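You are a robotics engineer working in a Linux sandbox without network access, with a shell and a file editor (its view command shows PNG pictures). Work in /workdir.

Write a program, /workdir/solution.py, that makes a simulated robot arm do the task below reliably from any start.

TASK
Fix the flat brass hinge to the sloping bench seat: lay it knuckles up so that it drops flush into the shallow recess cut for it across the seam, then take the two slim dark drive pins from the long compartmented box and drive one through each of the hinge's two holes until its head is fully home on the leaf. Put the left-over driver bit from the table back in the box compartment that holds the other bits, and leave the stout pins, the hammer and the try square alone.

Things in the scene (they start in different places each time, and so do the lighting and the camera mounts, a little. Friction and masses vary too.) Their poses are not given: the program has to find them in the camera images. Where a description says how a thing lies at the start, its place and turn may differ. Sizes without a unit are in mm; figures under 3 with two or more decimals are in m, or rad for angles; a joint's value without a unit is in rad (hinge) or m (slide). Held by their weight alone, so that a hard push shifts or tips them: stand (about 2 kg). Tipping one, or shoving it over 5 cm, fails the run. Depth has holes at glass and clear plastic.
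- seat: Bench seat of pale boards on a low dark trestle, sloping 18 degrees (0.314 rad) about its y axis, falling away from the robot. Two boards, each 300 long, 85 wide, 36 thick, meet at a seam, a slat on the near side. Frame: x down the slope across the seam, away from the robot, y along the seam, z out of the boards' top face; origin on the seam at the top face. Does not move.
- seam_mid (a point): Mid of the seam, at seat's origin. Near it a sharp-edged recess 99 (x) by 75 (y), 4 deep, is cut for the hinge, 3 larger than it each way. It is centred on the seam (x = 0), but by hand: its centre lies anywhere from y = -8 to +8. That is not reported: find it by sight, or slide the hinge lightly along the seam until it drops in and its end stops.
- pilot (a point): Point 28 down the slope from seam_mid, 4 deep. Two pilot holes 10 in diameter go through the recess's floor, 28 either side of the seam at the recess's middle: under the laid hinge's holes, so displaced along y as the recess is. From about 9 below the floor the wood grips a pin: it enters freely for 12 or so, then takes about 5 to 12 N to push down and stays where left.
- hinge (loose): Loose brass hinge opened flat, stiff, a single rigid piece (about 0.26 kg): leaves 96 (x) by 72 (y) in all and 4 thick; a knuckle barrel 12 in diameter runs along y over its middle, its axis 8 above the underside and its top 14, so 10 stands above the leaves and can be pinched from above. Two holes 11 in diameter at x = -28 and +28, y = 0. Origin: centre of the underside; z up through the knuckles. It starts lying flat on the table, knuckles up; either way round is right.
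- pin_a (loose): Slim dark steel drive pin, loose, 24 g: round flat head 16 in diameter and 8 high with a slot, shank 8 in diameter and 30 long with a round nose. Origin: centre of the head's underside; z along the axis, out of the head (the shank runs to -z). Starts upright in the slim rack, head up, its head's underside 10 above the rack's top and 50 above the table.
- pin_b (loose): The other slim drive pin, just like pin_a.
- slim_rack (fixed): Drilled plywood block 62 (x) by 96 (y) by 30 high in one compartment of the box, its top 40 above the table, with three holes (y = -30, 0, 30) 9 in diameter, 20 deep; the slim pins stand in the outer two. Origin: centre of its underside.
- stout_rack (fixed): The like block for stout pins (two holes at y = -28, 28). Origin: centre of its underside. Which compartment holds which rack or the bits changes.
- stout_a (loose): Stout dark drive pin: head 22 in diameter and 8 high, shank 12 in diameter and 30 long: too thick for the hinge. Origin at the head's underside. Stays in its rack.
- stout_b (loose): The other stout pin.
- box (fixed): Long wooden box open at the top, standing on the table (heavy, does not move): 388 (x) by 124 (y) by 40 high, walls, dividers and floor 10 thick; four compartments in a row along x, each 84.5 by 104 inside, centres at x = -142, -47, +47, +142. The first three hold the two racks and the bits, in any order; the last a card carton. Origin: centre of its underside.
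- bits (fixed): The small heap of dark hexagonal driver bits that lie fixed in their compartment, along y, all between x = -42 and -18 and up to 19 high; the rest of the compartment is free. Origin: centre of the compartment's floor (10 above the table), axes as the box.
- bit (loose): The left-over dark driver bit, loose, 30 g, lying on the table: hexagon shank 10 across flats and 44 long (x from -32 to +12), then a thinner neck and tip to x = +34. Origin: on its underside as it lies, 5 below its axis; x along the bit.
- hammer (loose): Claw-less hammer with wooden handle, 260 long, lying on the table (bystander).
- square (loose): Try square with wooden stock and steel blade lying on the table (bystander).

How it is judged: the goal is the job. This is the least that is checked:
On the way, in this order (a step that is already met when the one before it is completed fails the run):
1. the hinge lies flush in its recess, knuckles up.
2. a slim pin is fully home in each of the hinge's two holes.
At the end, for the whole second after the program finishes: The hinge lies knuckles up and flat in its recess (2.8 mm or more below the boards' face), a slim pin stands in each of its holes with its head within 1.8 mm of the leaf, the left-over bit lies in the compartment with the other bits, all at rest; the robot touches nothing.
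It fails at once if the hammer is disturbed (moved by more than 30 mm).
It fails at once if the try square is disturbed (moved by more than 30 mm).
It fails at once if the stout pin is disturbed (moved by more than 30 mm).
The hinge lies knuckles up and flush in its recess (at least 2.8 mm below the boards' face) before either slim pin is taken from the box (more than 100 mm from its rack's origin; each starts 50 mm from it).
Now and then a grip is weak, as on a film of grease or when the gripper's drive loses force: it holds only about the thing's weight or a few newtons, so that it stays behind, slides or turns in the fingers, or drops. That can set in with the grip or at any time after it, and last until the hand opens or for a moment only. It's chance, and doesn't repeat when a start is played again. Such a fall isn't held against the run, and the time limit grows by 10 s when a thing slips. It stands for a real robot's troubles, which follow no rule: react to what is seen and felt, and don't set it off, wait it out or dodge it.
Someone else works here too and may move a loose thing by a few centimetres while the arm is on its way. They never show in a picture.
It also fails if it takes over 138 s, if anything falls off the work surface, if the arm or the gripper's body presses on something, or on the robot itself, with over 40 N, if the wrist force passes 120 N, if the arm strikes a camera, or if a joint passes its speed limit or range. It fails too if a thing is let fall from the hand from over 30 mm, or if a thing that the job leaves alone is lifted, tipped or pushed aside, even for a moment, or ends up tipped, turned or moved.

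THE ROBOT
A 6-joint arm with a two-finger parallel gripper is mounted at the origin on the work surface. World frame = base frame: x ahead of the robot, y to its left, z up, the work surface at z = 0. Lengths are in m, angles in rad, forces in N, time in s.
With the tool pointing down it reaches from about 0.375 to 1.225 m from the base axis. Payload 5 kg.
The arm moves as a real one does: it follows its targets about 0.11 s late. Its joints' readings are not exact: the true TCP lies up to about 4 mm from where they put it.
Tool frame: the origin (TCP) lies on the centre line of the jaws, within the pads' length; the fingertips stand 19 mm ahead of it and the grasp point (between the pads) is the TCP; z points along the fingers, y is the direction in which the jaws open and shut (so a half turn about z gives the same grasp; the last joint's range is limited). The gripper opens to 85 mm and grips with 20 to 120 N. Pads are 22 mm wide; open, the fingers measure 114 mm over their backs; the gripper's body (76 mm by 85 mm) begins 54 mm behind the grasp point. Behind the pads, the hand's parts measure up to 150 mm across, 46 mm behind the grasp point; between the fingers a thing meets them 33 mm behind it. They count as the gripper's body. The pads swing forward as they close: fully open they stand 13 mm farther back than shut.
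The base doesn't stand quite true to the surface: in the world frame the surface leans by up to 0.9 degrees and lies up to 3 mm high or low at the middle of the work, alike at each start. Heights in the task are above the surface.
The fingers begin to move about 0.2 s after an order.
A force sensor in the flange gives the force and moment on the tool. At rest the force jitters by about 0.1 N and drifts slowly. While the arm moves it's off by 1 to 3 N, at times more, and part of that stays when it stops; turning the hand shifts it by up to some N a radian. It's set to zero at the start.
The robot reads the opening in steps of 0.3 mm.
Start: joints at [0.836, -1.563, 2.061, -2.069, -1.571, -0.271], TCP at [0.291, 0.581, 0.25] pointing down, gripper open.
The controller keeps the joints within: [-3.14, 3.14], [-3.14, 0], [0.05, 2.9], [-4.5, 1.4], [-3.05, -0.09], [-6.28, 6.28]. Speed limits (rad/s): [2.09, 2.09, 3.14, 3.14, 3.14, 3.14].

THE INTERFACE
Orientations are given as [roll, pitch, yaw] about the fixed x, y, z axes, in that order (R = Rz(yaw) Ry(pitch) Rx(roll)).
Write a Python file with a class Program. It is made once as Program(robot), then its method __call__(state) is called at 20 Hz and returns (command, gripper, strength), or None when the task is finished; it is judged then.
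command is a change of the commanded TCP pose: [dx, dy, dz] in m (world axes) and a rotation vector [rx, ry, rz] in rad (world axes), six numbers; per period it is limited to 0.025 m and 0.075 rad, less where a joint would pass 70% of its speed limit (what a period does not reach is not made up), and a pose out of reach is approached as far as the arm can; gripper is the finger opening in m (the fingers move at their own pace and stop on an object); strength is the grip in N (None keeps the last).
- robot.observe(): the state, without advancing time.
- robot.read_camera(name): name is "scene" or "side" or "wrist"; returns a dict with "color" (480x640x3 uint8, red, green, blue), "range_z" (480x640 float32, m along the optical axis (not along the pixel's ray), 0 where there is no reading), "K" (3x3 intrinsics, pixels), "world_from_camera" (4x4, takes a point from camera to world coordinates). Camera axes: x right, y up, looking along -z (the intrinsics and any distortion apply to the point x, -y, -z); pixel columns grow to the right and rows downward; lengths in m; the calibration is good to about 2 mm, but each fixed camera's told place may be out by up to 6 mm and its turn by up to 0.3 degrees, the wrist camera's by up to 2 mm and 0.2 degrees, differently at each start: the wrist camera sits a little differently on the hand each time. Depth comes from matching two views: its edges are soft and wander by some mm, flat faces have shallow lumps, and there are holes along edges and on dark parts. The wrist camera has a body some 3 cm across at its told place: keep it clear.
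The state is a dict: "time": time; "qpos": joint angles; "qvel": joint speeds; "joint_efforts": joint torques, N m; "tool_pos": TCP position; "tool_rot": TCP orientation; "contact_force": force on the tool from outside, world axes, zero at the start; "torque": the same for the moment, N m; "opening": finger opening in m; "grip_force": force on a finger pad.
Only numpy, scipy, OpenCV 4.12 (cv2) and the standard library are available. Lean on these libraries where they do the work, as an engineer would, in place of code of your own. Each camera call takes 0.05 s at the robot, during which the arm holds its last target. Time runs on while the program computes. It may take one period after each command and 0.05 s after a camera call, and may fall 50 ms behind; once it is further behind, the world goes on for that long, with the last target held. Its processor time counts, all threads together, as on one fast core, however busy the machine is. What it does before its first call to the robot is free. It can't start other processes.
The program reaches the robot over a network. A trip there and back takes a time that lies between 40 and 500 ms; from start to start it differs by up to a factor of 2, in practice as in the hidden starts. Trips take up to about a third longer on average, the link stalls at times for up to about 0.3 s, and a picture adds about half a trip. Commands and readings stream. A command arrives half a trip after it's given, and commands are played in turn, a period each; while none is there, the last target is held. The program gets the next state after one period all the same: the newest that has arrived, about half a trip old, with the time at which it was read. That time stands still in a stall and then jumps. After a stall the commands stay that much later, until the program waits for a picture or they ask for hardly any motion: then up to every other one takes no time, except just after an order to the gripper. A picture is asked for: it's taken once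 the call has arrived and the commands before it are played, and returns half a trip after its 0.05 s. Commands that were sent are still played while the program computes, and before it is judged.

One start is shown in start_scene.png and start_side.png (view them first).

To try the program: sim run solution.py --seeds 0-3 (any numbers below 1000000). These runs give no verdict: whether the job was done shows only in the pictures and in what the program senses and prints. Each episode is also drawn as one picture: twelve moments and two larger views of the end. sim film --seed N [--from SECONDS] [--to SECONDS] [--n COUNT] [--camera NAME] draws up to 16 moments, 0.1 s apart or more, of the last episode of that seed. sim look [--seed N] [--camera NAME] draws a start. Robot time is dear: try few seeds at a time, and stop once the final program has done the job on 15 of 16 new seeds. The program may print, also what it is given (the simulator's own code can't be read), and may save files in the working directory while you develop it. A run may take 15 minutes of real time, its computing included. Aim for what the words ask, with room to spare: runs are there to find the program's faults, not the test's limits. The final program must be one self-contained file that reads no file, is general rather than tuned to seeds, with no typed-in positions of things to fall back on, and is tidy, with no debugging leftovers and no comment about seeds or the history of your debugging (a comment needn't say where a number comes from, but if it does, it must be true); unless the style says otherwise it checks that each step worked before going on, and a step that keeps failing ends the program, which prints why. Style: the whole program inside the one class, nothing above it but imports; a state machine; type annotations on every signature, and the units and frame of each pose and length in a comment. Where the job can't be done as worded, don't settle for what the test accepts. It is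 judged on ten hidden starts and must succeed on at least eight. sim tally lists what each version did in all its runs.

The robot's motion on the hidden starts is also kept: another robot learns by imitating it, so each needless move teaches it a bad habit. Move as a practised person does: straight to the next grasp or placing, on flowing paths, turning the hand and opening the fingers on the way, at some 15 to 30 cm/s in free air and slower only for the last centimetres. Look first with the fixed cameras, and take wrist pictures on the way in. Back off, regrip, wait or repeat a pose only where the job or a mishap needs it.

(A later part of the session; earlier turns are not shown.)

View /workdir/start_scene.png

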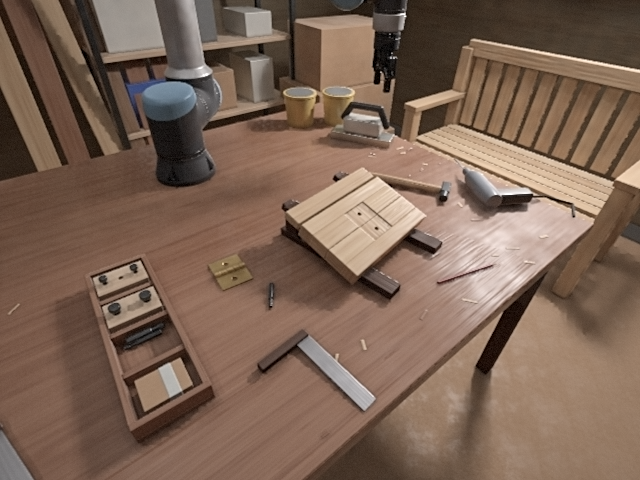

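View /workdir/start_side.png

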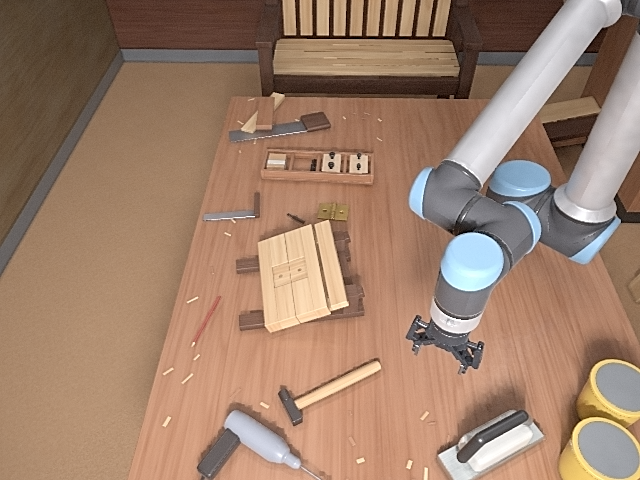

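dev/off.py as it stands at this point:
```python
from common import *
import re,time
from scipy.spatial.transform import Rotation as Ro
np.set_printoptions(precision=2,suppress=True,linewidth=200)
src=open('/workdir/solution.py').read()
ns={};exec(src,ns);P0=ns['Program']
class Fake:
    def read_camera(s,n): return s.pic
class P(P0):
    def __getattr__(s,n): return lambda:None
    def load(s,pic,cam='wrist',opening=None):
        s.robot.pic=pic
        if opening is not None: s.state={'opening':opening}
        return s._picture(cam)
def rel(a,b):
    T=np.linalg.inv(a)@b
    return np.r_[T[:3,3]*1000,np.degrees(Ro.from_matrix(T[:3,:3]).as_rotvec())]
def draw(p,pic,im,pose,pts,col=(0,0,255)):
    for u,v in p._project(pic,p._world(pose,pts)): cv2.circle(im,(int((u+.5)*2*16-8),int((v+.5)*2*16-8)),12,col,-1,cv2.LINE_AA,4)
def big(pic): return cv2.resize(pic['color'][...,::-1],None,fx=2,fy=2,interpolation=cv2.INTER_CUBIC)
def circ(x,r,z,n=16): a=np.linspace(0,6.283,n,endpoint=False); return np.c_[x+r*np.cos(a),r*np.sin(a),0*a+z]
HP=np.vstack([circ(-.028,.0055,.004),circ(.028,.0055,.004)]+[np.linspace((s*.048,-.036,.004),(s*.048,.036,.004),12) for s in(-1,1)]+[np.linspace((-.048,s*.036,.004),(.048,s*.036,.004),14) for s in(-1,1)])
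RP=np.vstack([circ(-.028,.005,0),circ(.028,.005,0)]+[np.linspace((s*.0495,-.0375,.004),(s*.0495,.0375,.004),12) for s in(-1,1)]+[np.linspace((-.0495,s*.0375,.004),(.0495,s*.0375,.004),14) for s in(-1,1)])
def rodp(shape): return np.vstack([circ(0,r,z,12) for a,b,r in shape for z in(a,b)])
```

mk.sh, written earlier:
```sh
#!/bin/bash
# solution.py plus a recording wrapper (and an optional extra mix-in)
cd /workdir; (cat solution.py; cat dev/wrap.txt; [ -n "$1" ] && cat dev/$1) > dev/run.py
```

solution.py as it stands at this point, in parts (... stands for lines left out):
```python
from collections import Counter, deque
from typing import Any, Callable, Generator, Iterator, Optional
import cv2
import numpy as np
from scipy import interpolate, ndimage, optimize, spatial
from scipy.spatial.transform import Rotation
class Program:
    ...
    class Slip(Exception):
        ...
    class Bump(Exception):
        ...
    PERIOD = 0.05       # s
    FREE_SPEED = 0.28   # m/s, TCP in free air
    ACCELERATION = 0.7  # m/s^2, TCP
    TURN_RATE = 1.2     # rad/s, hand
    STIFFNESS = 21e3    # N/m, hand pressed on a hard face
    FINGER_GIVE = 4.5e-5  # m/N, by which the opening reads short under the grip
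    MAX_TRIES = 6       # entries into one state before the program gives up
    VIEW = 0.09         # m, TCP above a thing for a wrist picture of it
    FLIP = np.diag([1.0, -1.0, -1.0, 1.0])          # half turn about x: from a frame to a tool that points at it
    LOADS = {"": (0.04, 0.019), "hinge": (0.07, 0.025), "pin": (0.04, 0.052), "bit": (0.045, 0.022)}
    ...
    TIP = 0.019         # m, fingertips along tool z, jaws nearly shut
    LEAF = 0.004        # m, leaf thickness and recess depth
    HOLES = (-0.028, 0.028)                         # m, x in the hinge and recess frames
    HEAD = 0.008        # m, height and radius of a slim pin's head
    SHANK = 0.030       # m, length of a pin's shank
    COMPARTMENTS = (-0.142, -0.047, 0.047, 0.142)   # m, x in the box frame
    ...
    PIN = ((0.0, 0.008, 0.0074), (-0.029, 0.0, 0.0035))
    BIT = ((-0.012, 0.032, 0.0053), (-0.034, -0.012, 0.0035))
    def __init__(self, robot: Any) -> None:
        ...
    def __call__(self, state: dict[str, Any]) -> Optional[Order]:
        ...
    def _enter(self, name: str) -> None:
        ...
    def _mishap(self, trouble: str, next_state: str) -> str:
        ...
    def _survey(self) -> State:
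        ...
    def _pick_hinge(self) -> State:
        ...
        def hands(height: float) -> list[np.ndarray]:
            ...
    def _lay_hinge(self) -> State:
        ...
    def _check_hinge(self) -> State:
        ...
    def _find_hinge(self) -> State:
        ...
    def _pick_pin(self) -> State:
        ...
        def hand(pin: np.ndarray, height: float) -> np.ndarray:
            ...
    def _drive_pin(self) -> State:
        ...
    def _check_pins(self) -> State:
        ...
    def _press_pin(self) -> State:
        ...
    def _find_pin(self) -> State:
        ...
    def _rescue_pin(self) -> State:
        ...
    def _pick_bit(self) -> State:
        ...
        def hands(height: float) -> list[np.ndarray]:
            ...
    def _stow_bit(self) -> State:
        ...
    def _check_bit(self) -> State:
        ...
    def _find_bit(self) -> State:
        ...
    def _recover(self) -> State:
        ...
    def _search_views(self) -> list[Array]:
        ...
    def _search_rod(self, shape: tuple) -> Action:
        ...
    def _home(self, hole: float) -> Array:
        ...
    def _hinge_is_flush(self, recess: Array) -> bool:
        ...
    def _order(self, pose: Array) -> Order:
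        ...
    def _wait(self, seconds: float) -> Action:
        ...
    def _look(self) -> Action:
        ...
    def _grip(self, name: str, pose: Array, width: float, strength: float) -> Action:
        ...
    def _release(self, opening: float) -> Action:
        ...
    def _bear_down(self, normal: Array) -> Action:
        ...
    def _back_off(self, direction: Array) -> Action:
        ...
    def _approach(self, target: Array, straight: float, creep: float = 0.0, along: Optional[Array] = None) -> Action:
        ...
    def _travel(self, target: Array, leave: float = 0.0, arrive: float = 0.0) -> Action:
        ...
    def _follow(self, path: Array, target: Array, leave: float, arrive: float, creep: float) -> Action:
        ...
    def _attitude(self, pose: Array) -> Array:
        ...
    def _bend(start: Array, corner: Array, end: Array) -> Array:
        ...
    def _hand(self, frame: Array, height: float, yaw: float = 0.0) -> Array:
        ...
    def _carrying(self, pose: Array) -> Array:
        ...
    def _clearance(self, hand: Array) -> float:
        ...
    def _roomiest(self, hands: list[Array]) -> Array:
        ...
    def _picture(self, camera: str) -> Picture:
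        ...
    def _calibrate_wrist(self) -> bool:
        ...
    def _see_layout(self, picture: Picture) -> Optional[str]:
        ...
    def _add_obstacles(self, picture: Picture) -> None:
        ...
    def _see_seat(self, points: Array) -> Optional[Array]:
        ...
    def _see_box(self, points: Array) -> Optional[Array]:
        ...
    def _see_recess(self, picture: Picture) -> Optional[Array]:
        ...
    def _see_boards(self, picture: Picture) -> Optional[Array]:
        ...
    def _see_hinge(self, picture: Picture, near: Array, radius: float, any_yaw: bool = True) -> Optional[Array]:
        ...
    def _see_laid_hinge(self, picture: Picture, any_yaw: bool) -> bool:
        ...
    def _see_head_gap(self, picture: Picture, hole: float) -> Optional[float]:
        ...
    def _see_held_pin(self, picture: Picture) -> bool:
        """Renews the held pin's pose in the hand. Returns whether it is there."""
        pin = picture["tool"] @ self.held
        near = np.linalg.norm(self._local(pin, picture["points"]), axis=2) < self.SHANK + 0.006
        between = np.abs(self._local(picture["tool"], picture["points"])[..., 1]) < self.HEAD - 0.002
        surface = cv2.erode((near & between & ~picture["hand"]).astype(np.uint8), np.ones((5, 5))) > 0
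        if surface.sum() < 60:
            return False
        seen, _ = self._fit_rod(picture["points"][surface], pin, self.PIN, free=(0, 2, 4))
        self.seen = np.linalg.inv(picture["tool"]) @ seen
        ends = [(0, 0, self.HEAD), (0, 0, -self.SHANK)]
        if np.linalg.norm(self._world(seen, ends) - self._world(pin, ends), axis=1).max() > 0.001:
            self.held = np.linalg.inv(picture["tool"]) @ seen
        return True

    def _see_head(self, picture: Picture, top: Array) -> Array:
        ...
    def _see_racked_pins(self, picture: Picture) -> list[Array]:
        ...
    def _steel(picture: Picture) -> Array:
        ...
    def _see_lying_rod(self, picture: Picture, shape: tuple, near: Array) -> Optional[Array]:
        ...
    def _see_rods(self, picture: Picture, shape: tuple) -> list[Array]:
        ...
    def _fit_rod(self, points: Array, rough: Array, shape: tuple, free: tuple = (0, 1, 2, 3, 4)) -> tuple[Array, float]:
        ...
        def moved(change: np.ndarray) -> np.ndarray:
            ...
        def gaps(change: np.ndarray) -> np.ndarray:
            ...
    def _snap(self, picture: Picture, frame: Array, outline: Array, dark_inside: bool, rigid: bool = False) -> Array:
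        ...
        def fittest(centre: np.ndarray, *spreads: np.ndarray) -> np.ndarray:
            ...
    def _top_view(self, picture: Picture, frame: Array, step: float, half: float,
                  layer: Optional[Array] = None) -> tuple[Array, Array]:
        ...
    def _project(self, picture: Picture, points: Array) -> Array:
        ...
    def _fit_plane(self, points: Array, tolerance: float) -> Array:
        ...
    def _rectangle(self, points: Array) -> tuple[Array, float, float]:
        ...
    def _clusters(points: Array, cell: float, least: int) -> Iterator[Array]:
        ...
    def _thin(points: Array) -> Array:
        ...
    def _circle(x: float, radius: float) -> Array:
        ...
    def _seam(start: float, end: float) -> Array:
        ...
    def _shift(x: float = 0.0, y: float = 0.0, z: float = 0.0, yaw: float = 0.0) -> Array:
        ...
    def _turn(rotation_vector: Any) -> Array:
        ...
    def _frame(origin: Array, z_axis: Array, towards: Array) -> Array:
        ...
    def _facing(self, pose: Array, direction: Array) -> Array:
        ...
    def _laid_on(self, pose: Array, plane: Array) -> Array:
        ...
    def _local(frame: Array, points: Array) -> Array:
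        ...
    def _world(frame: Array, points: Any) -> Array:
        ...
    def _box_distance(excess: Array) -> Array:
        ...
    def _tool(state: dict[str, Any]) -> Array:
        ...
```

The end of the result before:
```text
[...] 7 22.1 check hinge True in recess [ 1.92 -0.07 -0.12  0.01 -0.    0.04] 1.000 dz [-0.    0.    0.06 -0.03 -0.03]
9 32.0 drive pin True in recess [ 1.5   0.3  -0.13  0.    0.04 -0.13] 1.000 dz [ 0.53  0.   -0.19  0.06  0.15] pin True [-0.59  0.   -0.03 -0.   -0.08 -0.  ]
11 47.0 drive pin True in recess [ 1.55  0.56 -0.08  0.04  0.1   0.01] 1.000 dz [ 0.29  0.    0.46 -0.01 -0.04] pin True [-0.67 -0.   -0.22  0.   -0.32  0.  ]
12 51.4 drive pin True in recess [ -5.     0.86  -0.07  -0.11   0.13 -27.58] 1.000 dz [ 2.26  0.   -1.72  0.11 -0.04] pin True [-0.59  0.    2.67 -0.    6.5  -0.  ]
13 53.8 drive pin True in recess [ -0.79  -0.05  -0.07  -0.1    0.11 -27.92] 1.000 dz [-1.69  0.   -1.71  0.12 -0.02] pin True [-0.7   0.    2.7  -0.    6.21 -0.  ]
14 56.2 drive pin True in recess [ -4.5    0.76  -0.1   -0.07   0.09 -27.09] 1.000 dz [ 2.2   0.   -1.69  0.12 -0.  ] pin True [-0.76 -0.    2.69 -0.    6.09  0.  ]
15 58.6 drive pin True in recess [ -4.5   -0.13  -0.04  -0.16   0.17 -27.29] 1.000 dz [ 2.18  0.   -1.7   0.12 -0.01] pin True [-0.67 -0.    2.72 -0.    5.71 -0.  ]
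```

```bash
cd /workdir; sed -i 's/axis=1).max() > 0.001:/axis=1).max() > 0.0013:/' solution.py; mkdir -p data/old; mv data/run_* data/old; dev/mk.sh; sim run dev/run.py --seeds 10-13
```

```text
seed 10: ran (55.0 s, 0.11 s of it while the program computed)
  peaks (forces smoothed over 0.04 s; joint_speed as a share of its limit): {'wrist_N': 20.05, 'joint_speed': 0.4}
  printed:
    Job done after 53.3 s.
    log 17144_11481
seed 11: ran (55.39 s, 0.05 s of it while the program computed)
  peaks (forces smoothed over 0.04 s; joint_speed as a share of its limit): {'wrist_N': 19.19, 'joint_speed': 0.41}
  printed:
    Job done after 53.6 s.
    log 17144_11489
seed 12: ran (16.22 s)
  peaks (forces smoothed over 0.04 s; joint_speed as a share of its limit): {'wrist_N': 2.42, 'joint_speed': 0.21}
  printed:
    5.8 s, pick hinge: the hinge is not where it was.
    14.7 s, find hinge: the hinge lies nowhere in view with its knuckles up.
    Giving up in 'find hinge': the hinge lies nowhere in view with its knuckles up.
    log 17144_11485
seed 13: ran (54.8 s, 0.05 s of it while the program computed)
  peaks (forces smoothed over 0.04 s; joint_speed as a share of its limit): {'wrist_N': 18.41, 'joint_speed': 0.37}; upsets: ['hinge was moved 32 mm at 3.9 s']
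  printed:
    Job done after 53.2 s.
    log 17144_11488
seed 10 drawn, picture: /workdir/pics/film_20_10.png
seed 11 drawn, picture: /workdir/pics/film_20_11.png
seed 12 drawn, picture: /workdir/pics/film_20_12.png
seed 13 drawn, picture: /workdir/pics/film_20_13.png
4 run
```

```bash
cd /workdir/dev; python3 rp.py 11481,11489,11488;  python3 rp.py 11485; python3 - <<'E'
from off import *
ims=[]
for f in sorted(glob.glob('../data/run_*')):
  pics,log=pickle.load(open(f,'rb'))
  for name,cam,raw,snap in pics[2:4]:
    p=P(Fake());p.__dict__.update(snap);pic=p.load(raw)
    cm=lambda a,lo,hi:cv2.applyColorMap(np.clip((a-lo)/(hi-lo)*255,0,255).astype('u1'),cv2.COLORMAP_TURBO)
    ims.append(cv2.resize(np.vstack([pic['color'][...,::-1],cm(pic['hsv'][...,0],15,55),cm(pic['hsv'][...,1],.2,.7)]),None,fx=.4,fy=.4))
cv2.imwrite('../pics/f.png',np.hstack(ims))
E
```

View /workdir/pics/f.png

View /workdir/pics/film_20_13.png

```text
2 5.4 pick hinge [-0.89 -3.9  -1.72  0.31  0.19 -0.57] 1.000
3 10.5 lay hinge held [ 0.12 -0.68 -0.32 -0.11  0.02  0.29] 0.996 recess [-6.11  2.9  -2.74 -0.18  0.5   0.64] 0.998
4 13.9 check hinge True in recess [ 1.9   0.04 -0.15  0.04 -0.01  0.09] 1.000 dz [ 0.    0.    0.03 -0.02  0.05]
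5 18.0 pick pin [array([-137.48,   30.39,   49.16,    0.4 ,    0.06]), array([-137.53,  -29.38,   48.73,    0.4 ,    0.06])]
6 23.6 drive pin True in recess [ 1.68  0.45 -0.13  0.04  0.09 -0.09] 1.000 dz [ 0.42  0.   -0.19  0.05  0.15] pin True [ 0.21 -0.    0.02 -0.    0.26 -0.  ]
7 31.7 pick pin [array([-141.78,  -30.33,   50.46,    0.38,    0.16])]
8 37.5 drive pin True in recess [ 1.31 -0.74 -0.09  0.07  0.08  0.29] 1.000 dz [-0.21  0.    0.45 -0.   -0.03] pin True [ 0.47  0.   -0.13 -0.    0.82 -0.  ]
9 42.9 check pins True in recess [ 1.2  -0.75 -0.12 -0.02  0.09  0.29] 1.000 dz [-0.    0.   -0.27  0.    0.  ][7.849131524562819e-05, 8.798521757125838e-05]
10 45.9 pick bit [-1.67  0.88 -2.53] h 3.3 axis [-0.86  0.5   0.  ]
11 52.6 check bit 
2 5.5 pick hinge [ 1.24  9.26 -0.27  0.58  0.34  0.04] 1.000
3 10.7 lay hinge held [ 0.5  -0.   -0.42 -0.42  0.04 -0.  ] 1.000 recess [-2.58 13.4   1.26  0.35  0.43 -0.2 ] 0.998
4 14.1 check hinge True in recess [ 1.83  0.03 -0.14 -0.07 -0.01  0.01] 1.000 dz [-0.09 -0.   -0.04 -0.01 -0.05]
5 18.0 pick pin [array([-41.69, -21.17,  49.03,   0.37,   0.12]), array([-41.26,  38.52,  49.28,   0.37,   0.12])]
6 23.4 drive pin True in recess [ 1.29 -0.65 -0.08  0.01 -0.04 -0.07] 1.000 dz [ 0.5  -0.   -0.26 -0.25 -0.05] pin True [ 0.17 -0.   -0.35  0.   -0.7  -0.  ]
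7 31.1 pick pin [array([-46.83, -30.  ,  50.1 ,   0.37,   0.02])]
8 36.6 drive pin True in recess [ 1.58 -0.26 -0.09 -0.04 -0.05  0.02] 1.000 dz [-0.   -0.    0.49  0.   -0.01] pin True [ 0.37  0.   -0.15  0.    0.47 -0.  ]
9 43.1 check pins True in recess [ 1.19 -1.15 -0.1   0.04 -0.05  0.19] 1.000 dz [-0.21 -0.   -0.26 -0.01 -0.  ][0.0001790406256914137, 0.00018650424480438216]
10 46.0 pick bit [ -0.   -10.27   2.64] h 5.0 axis [-1.   -0.07  0.  ]
11 52.9 check bit 
2 5.0 pick hinge [-20.96 -22.38   2.5    0.49   0.2   -0.33] 0.998
3 10.2 lay hinge held [ 0.71 -0.2  -0.58 -0.16 -0.    0.  ] 1.004 recess [-3.06  5.77  4.38  0.26  0.78 -0.53] 0.994
4 13.4 check hinge True in recess [ 2.   -0.28 -0.12  0.02 -0.07  0.14] 1.000 dz [ 0.19  0.    0.04 -0.02 -0.04]
5 17.5 pick pin [array([56.34, 34.08, 51.9 ,  0.47,  0.17]), array([ 56.33, -25.56,  51.47,   0.47,   0.17])]
6 22.9 drive pin True in recess [ 0.2  -0.98 -0.13  0.02 -0.05  0.14] 1.000 dz [ 0.29 -0.   -0.22 -0.03 -0.11] pin True [ 0.17  0.   -0.33  0.    0.46 -0.  ]
7 31.1 pick pin [array([ 47.44, -30.16,  50.1 ,   0.43,   0.16])]
8 36.6 drive pin True in recess [ 1.69 -0.66 -0.09 -0.04 -0.04  0.03] 1.000 dz [ 0.21 -0.    0.35  0.   -0.03] pin True [ 0.18 -0.   -0.21  0.    0.38  0.  ]
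9 42.8 check pins True in recess [ 0.21 -0.85 -0.09  0.02  0.03  0.11] 1.000 dz [-0.21 -0.   -0.17 -0.    0.01][4.567895829677565e-05, 0.0002713803276419638]
10 45.8 pick bit [2.53 1.2  4.26] h 7.5 axis [-0.69 -0.73  0.01]
11 52.6 check bit 
2 5.2 pick hinge  EXC TypeError("'NoneType' object is not subscriptable")
3 7.0 find hinge 
4 8.6 find hinge 
5 10.9 find hinge 
6 14.1 find hinge
```

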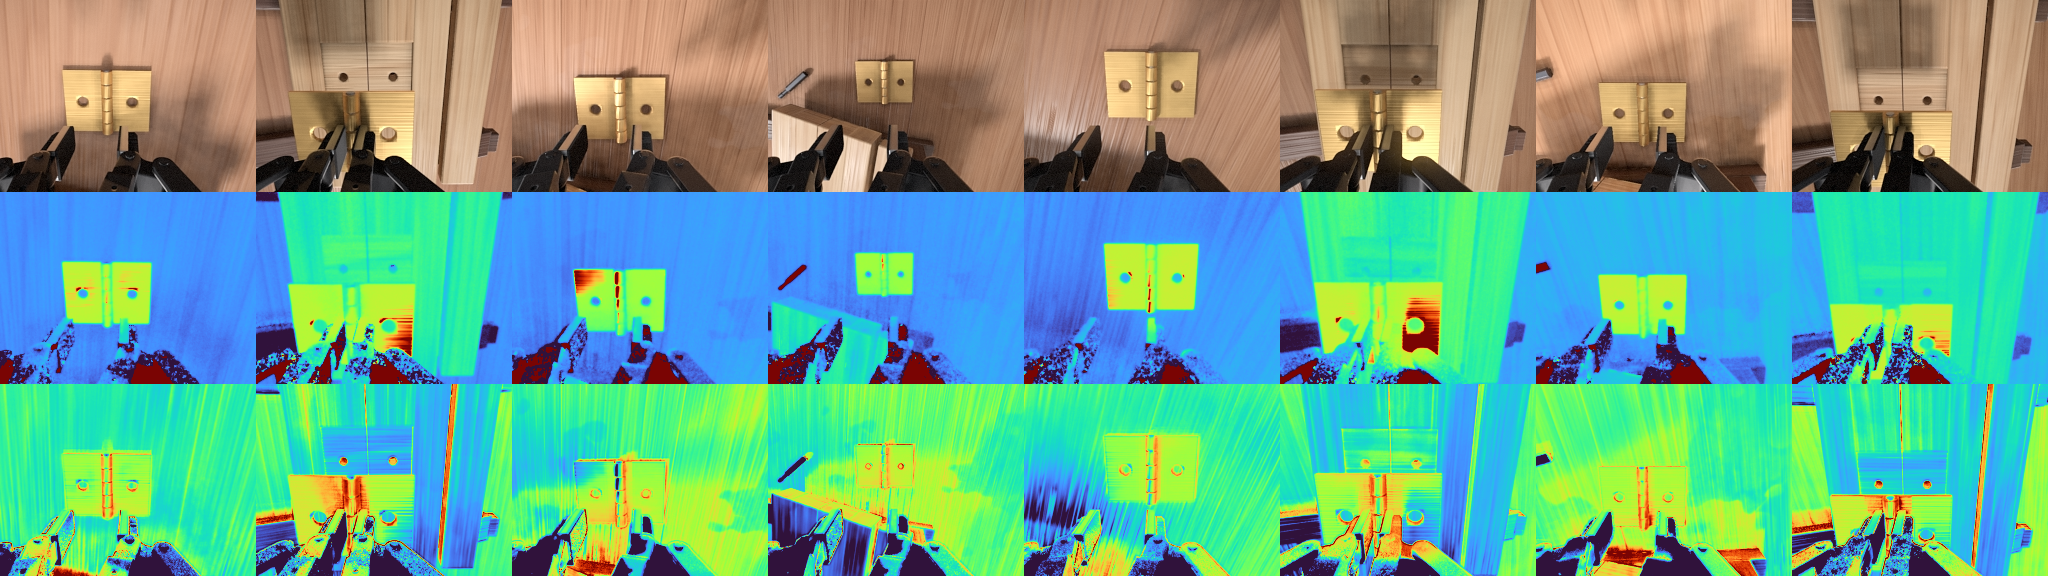

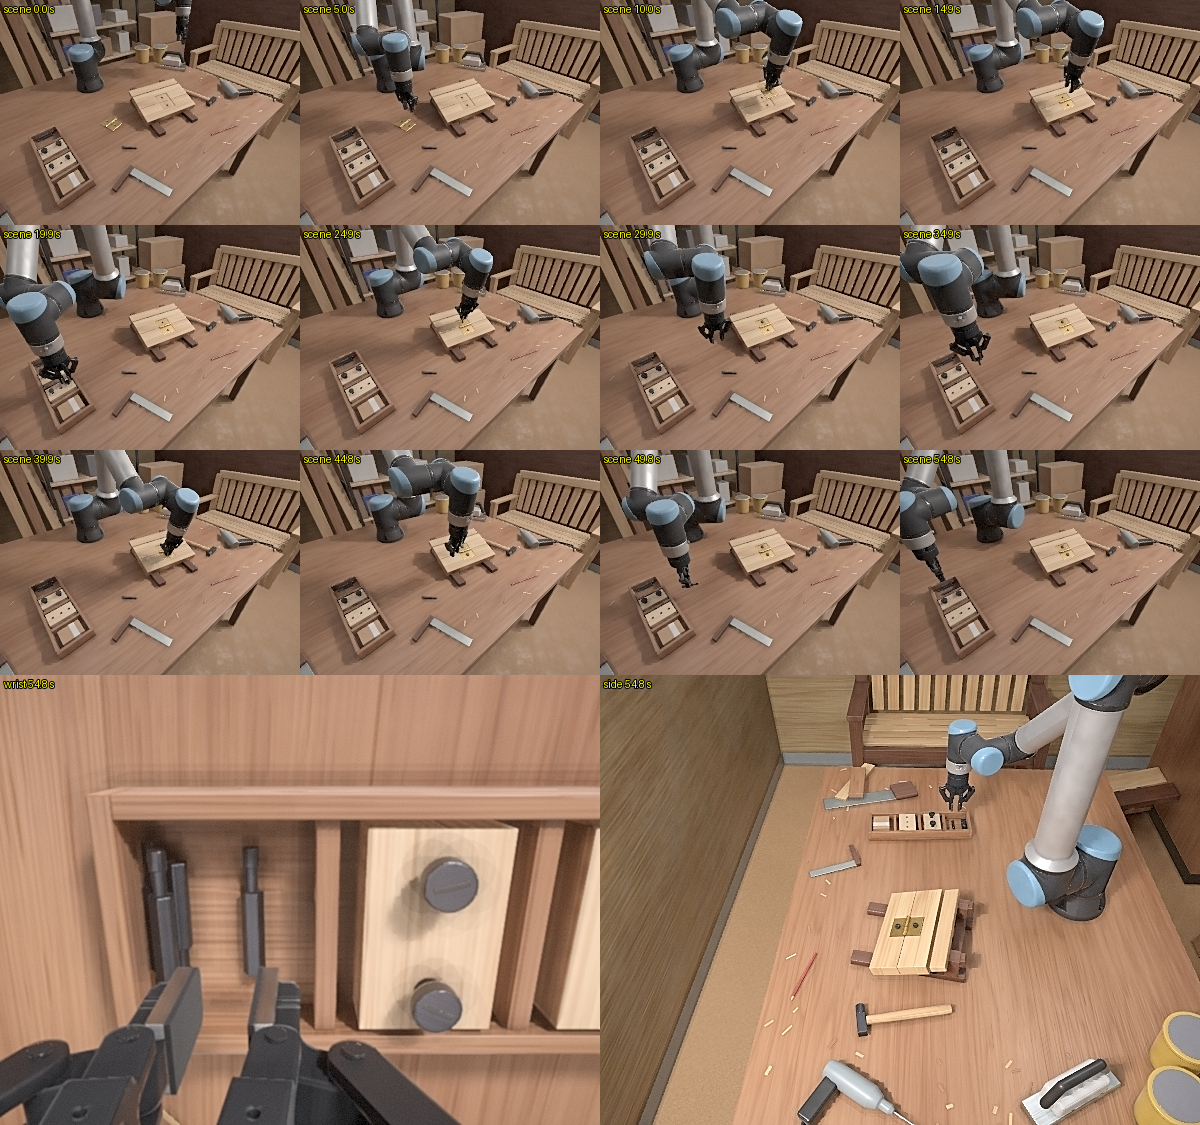

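```bash
cd /workdir/dev; python3 - <<'E'
from off import *
pics,log=pickle.load(open(glob.glob('../data/run_*11485*')[0],'rb'))
ims=[]
for name,cam,raw,snap in pics[2:4]:
    p=P(Fake());p.__dict__.update(snap);pic=p.load(raw)
    h,s,v=cv2.split(pic['hsv']);brass=(h>35)&(h<60)&(s>.42)
    L=p._local(p.hinge,pic['points']);print(brass.sum(),(brass&~pic['hand']).sum(),p.mount_error,np.nanpercentile(L[brass],(5,50,95),axis=0)*1e3)
    cm=lambda a,lo,hi:cv2.applyColorMap(np.clip((np.nan_to_num(a)-lo)/(hi-lo)*255,0,255).astype('u1'),cv2.COLORMAP_TURBO)
    ims.append(np.hstack([pic['color'][...,::-1],cm(L[...,2],-.005,.02),cm(brass*1.+pic['hand']*.4,0,1)]))
    print(p._see_hinge(pic,p.hinge,.1))
cv2.imwrite('../pics/f.png',np.vstack(ims))
E
```

View /workdir/pics/f.png

```text
1673 1673 [-0.  0.  0.] [[-45.77 -29.44   6.51]
 [ -3.97 -19.95   7.6 ]
 [ 35.92   2.64  17.21]]
None
529 529 [-0.  0.  0.] [[-31.66 -27.1    6.56]
 [ 28.43 -17.28   7.82]
 [ 41.23  -5.25  17.4 ]]
None
```

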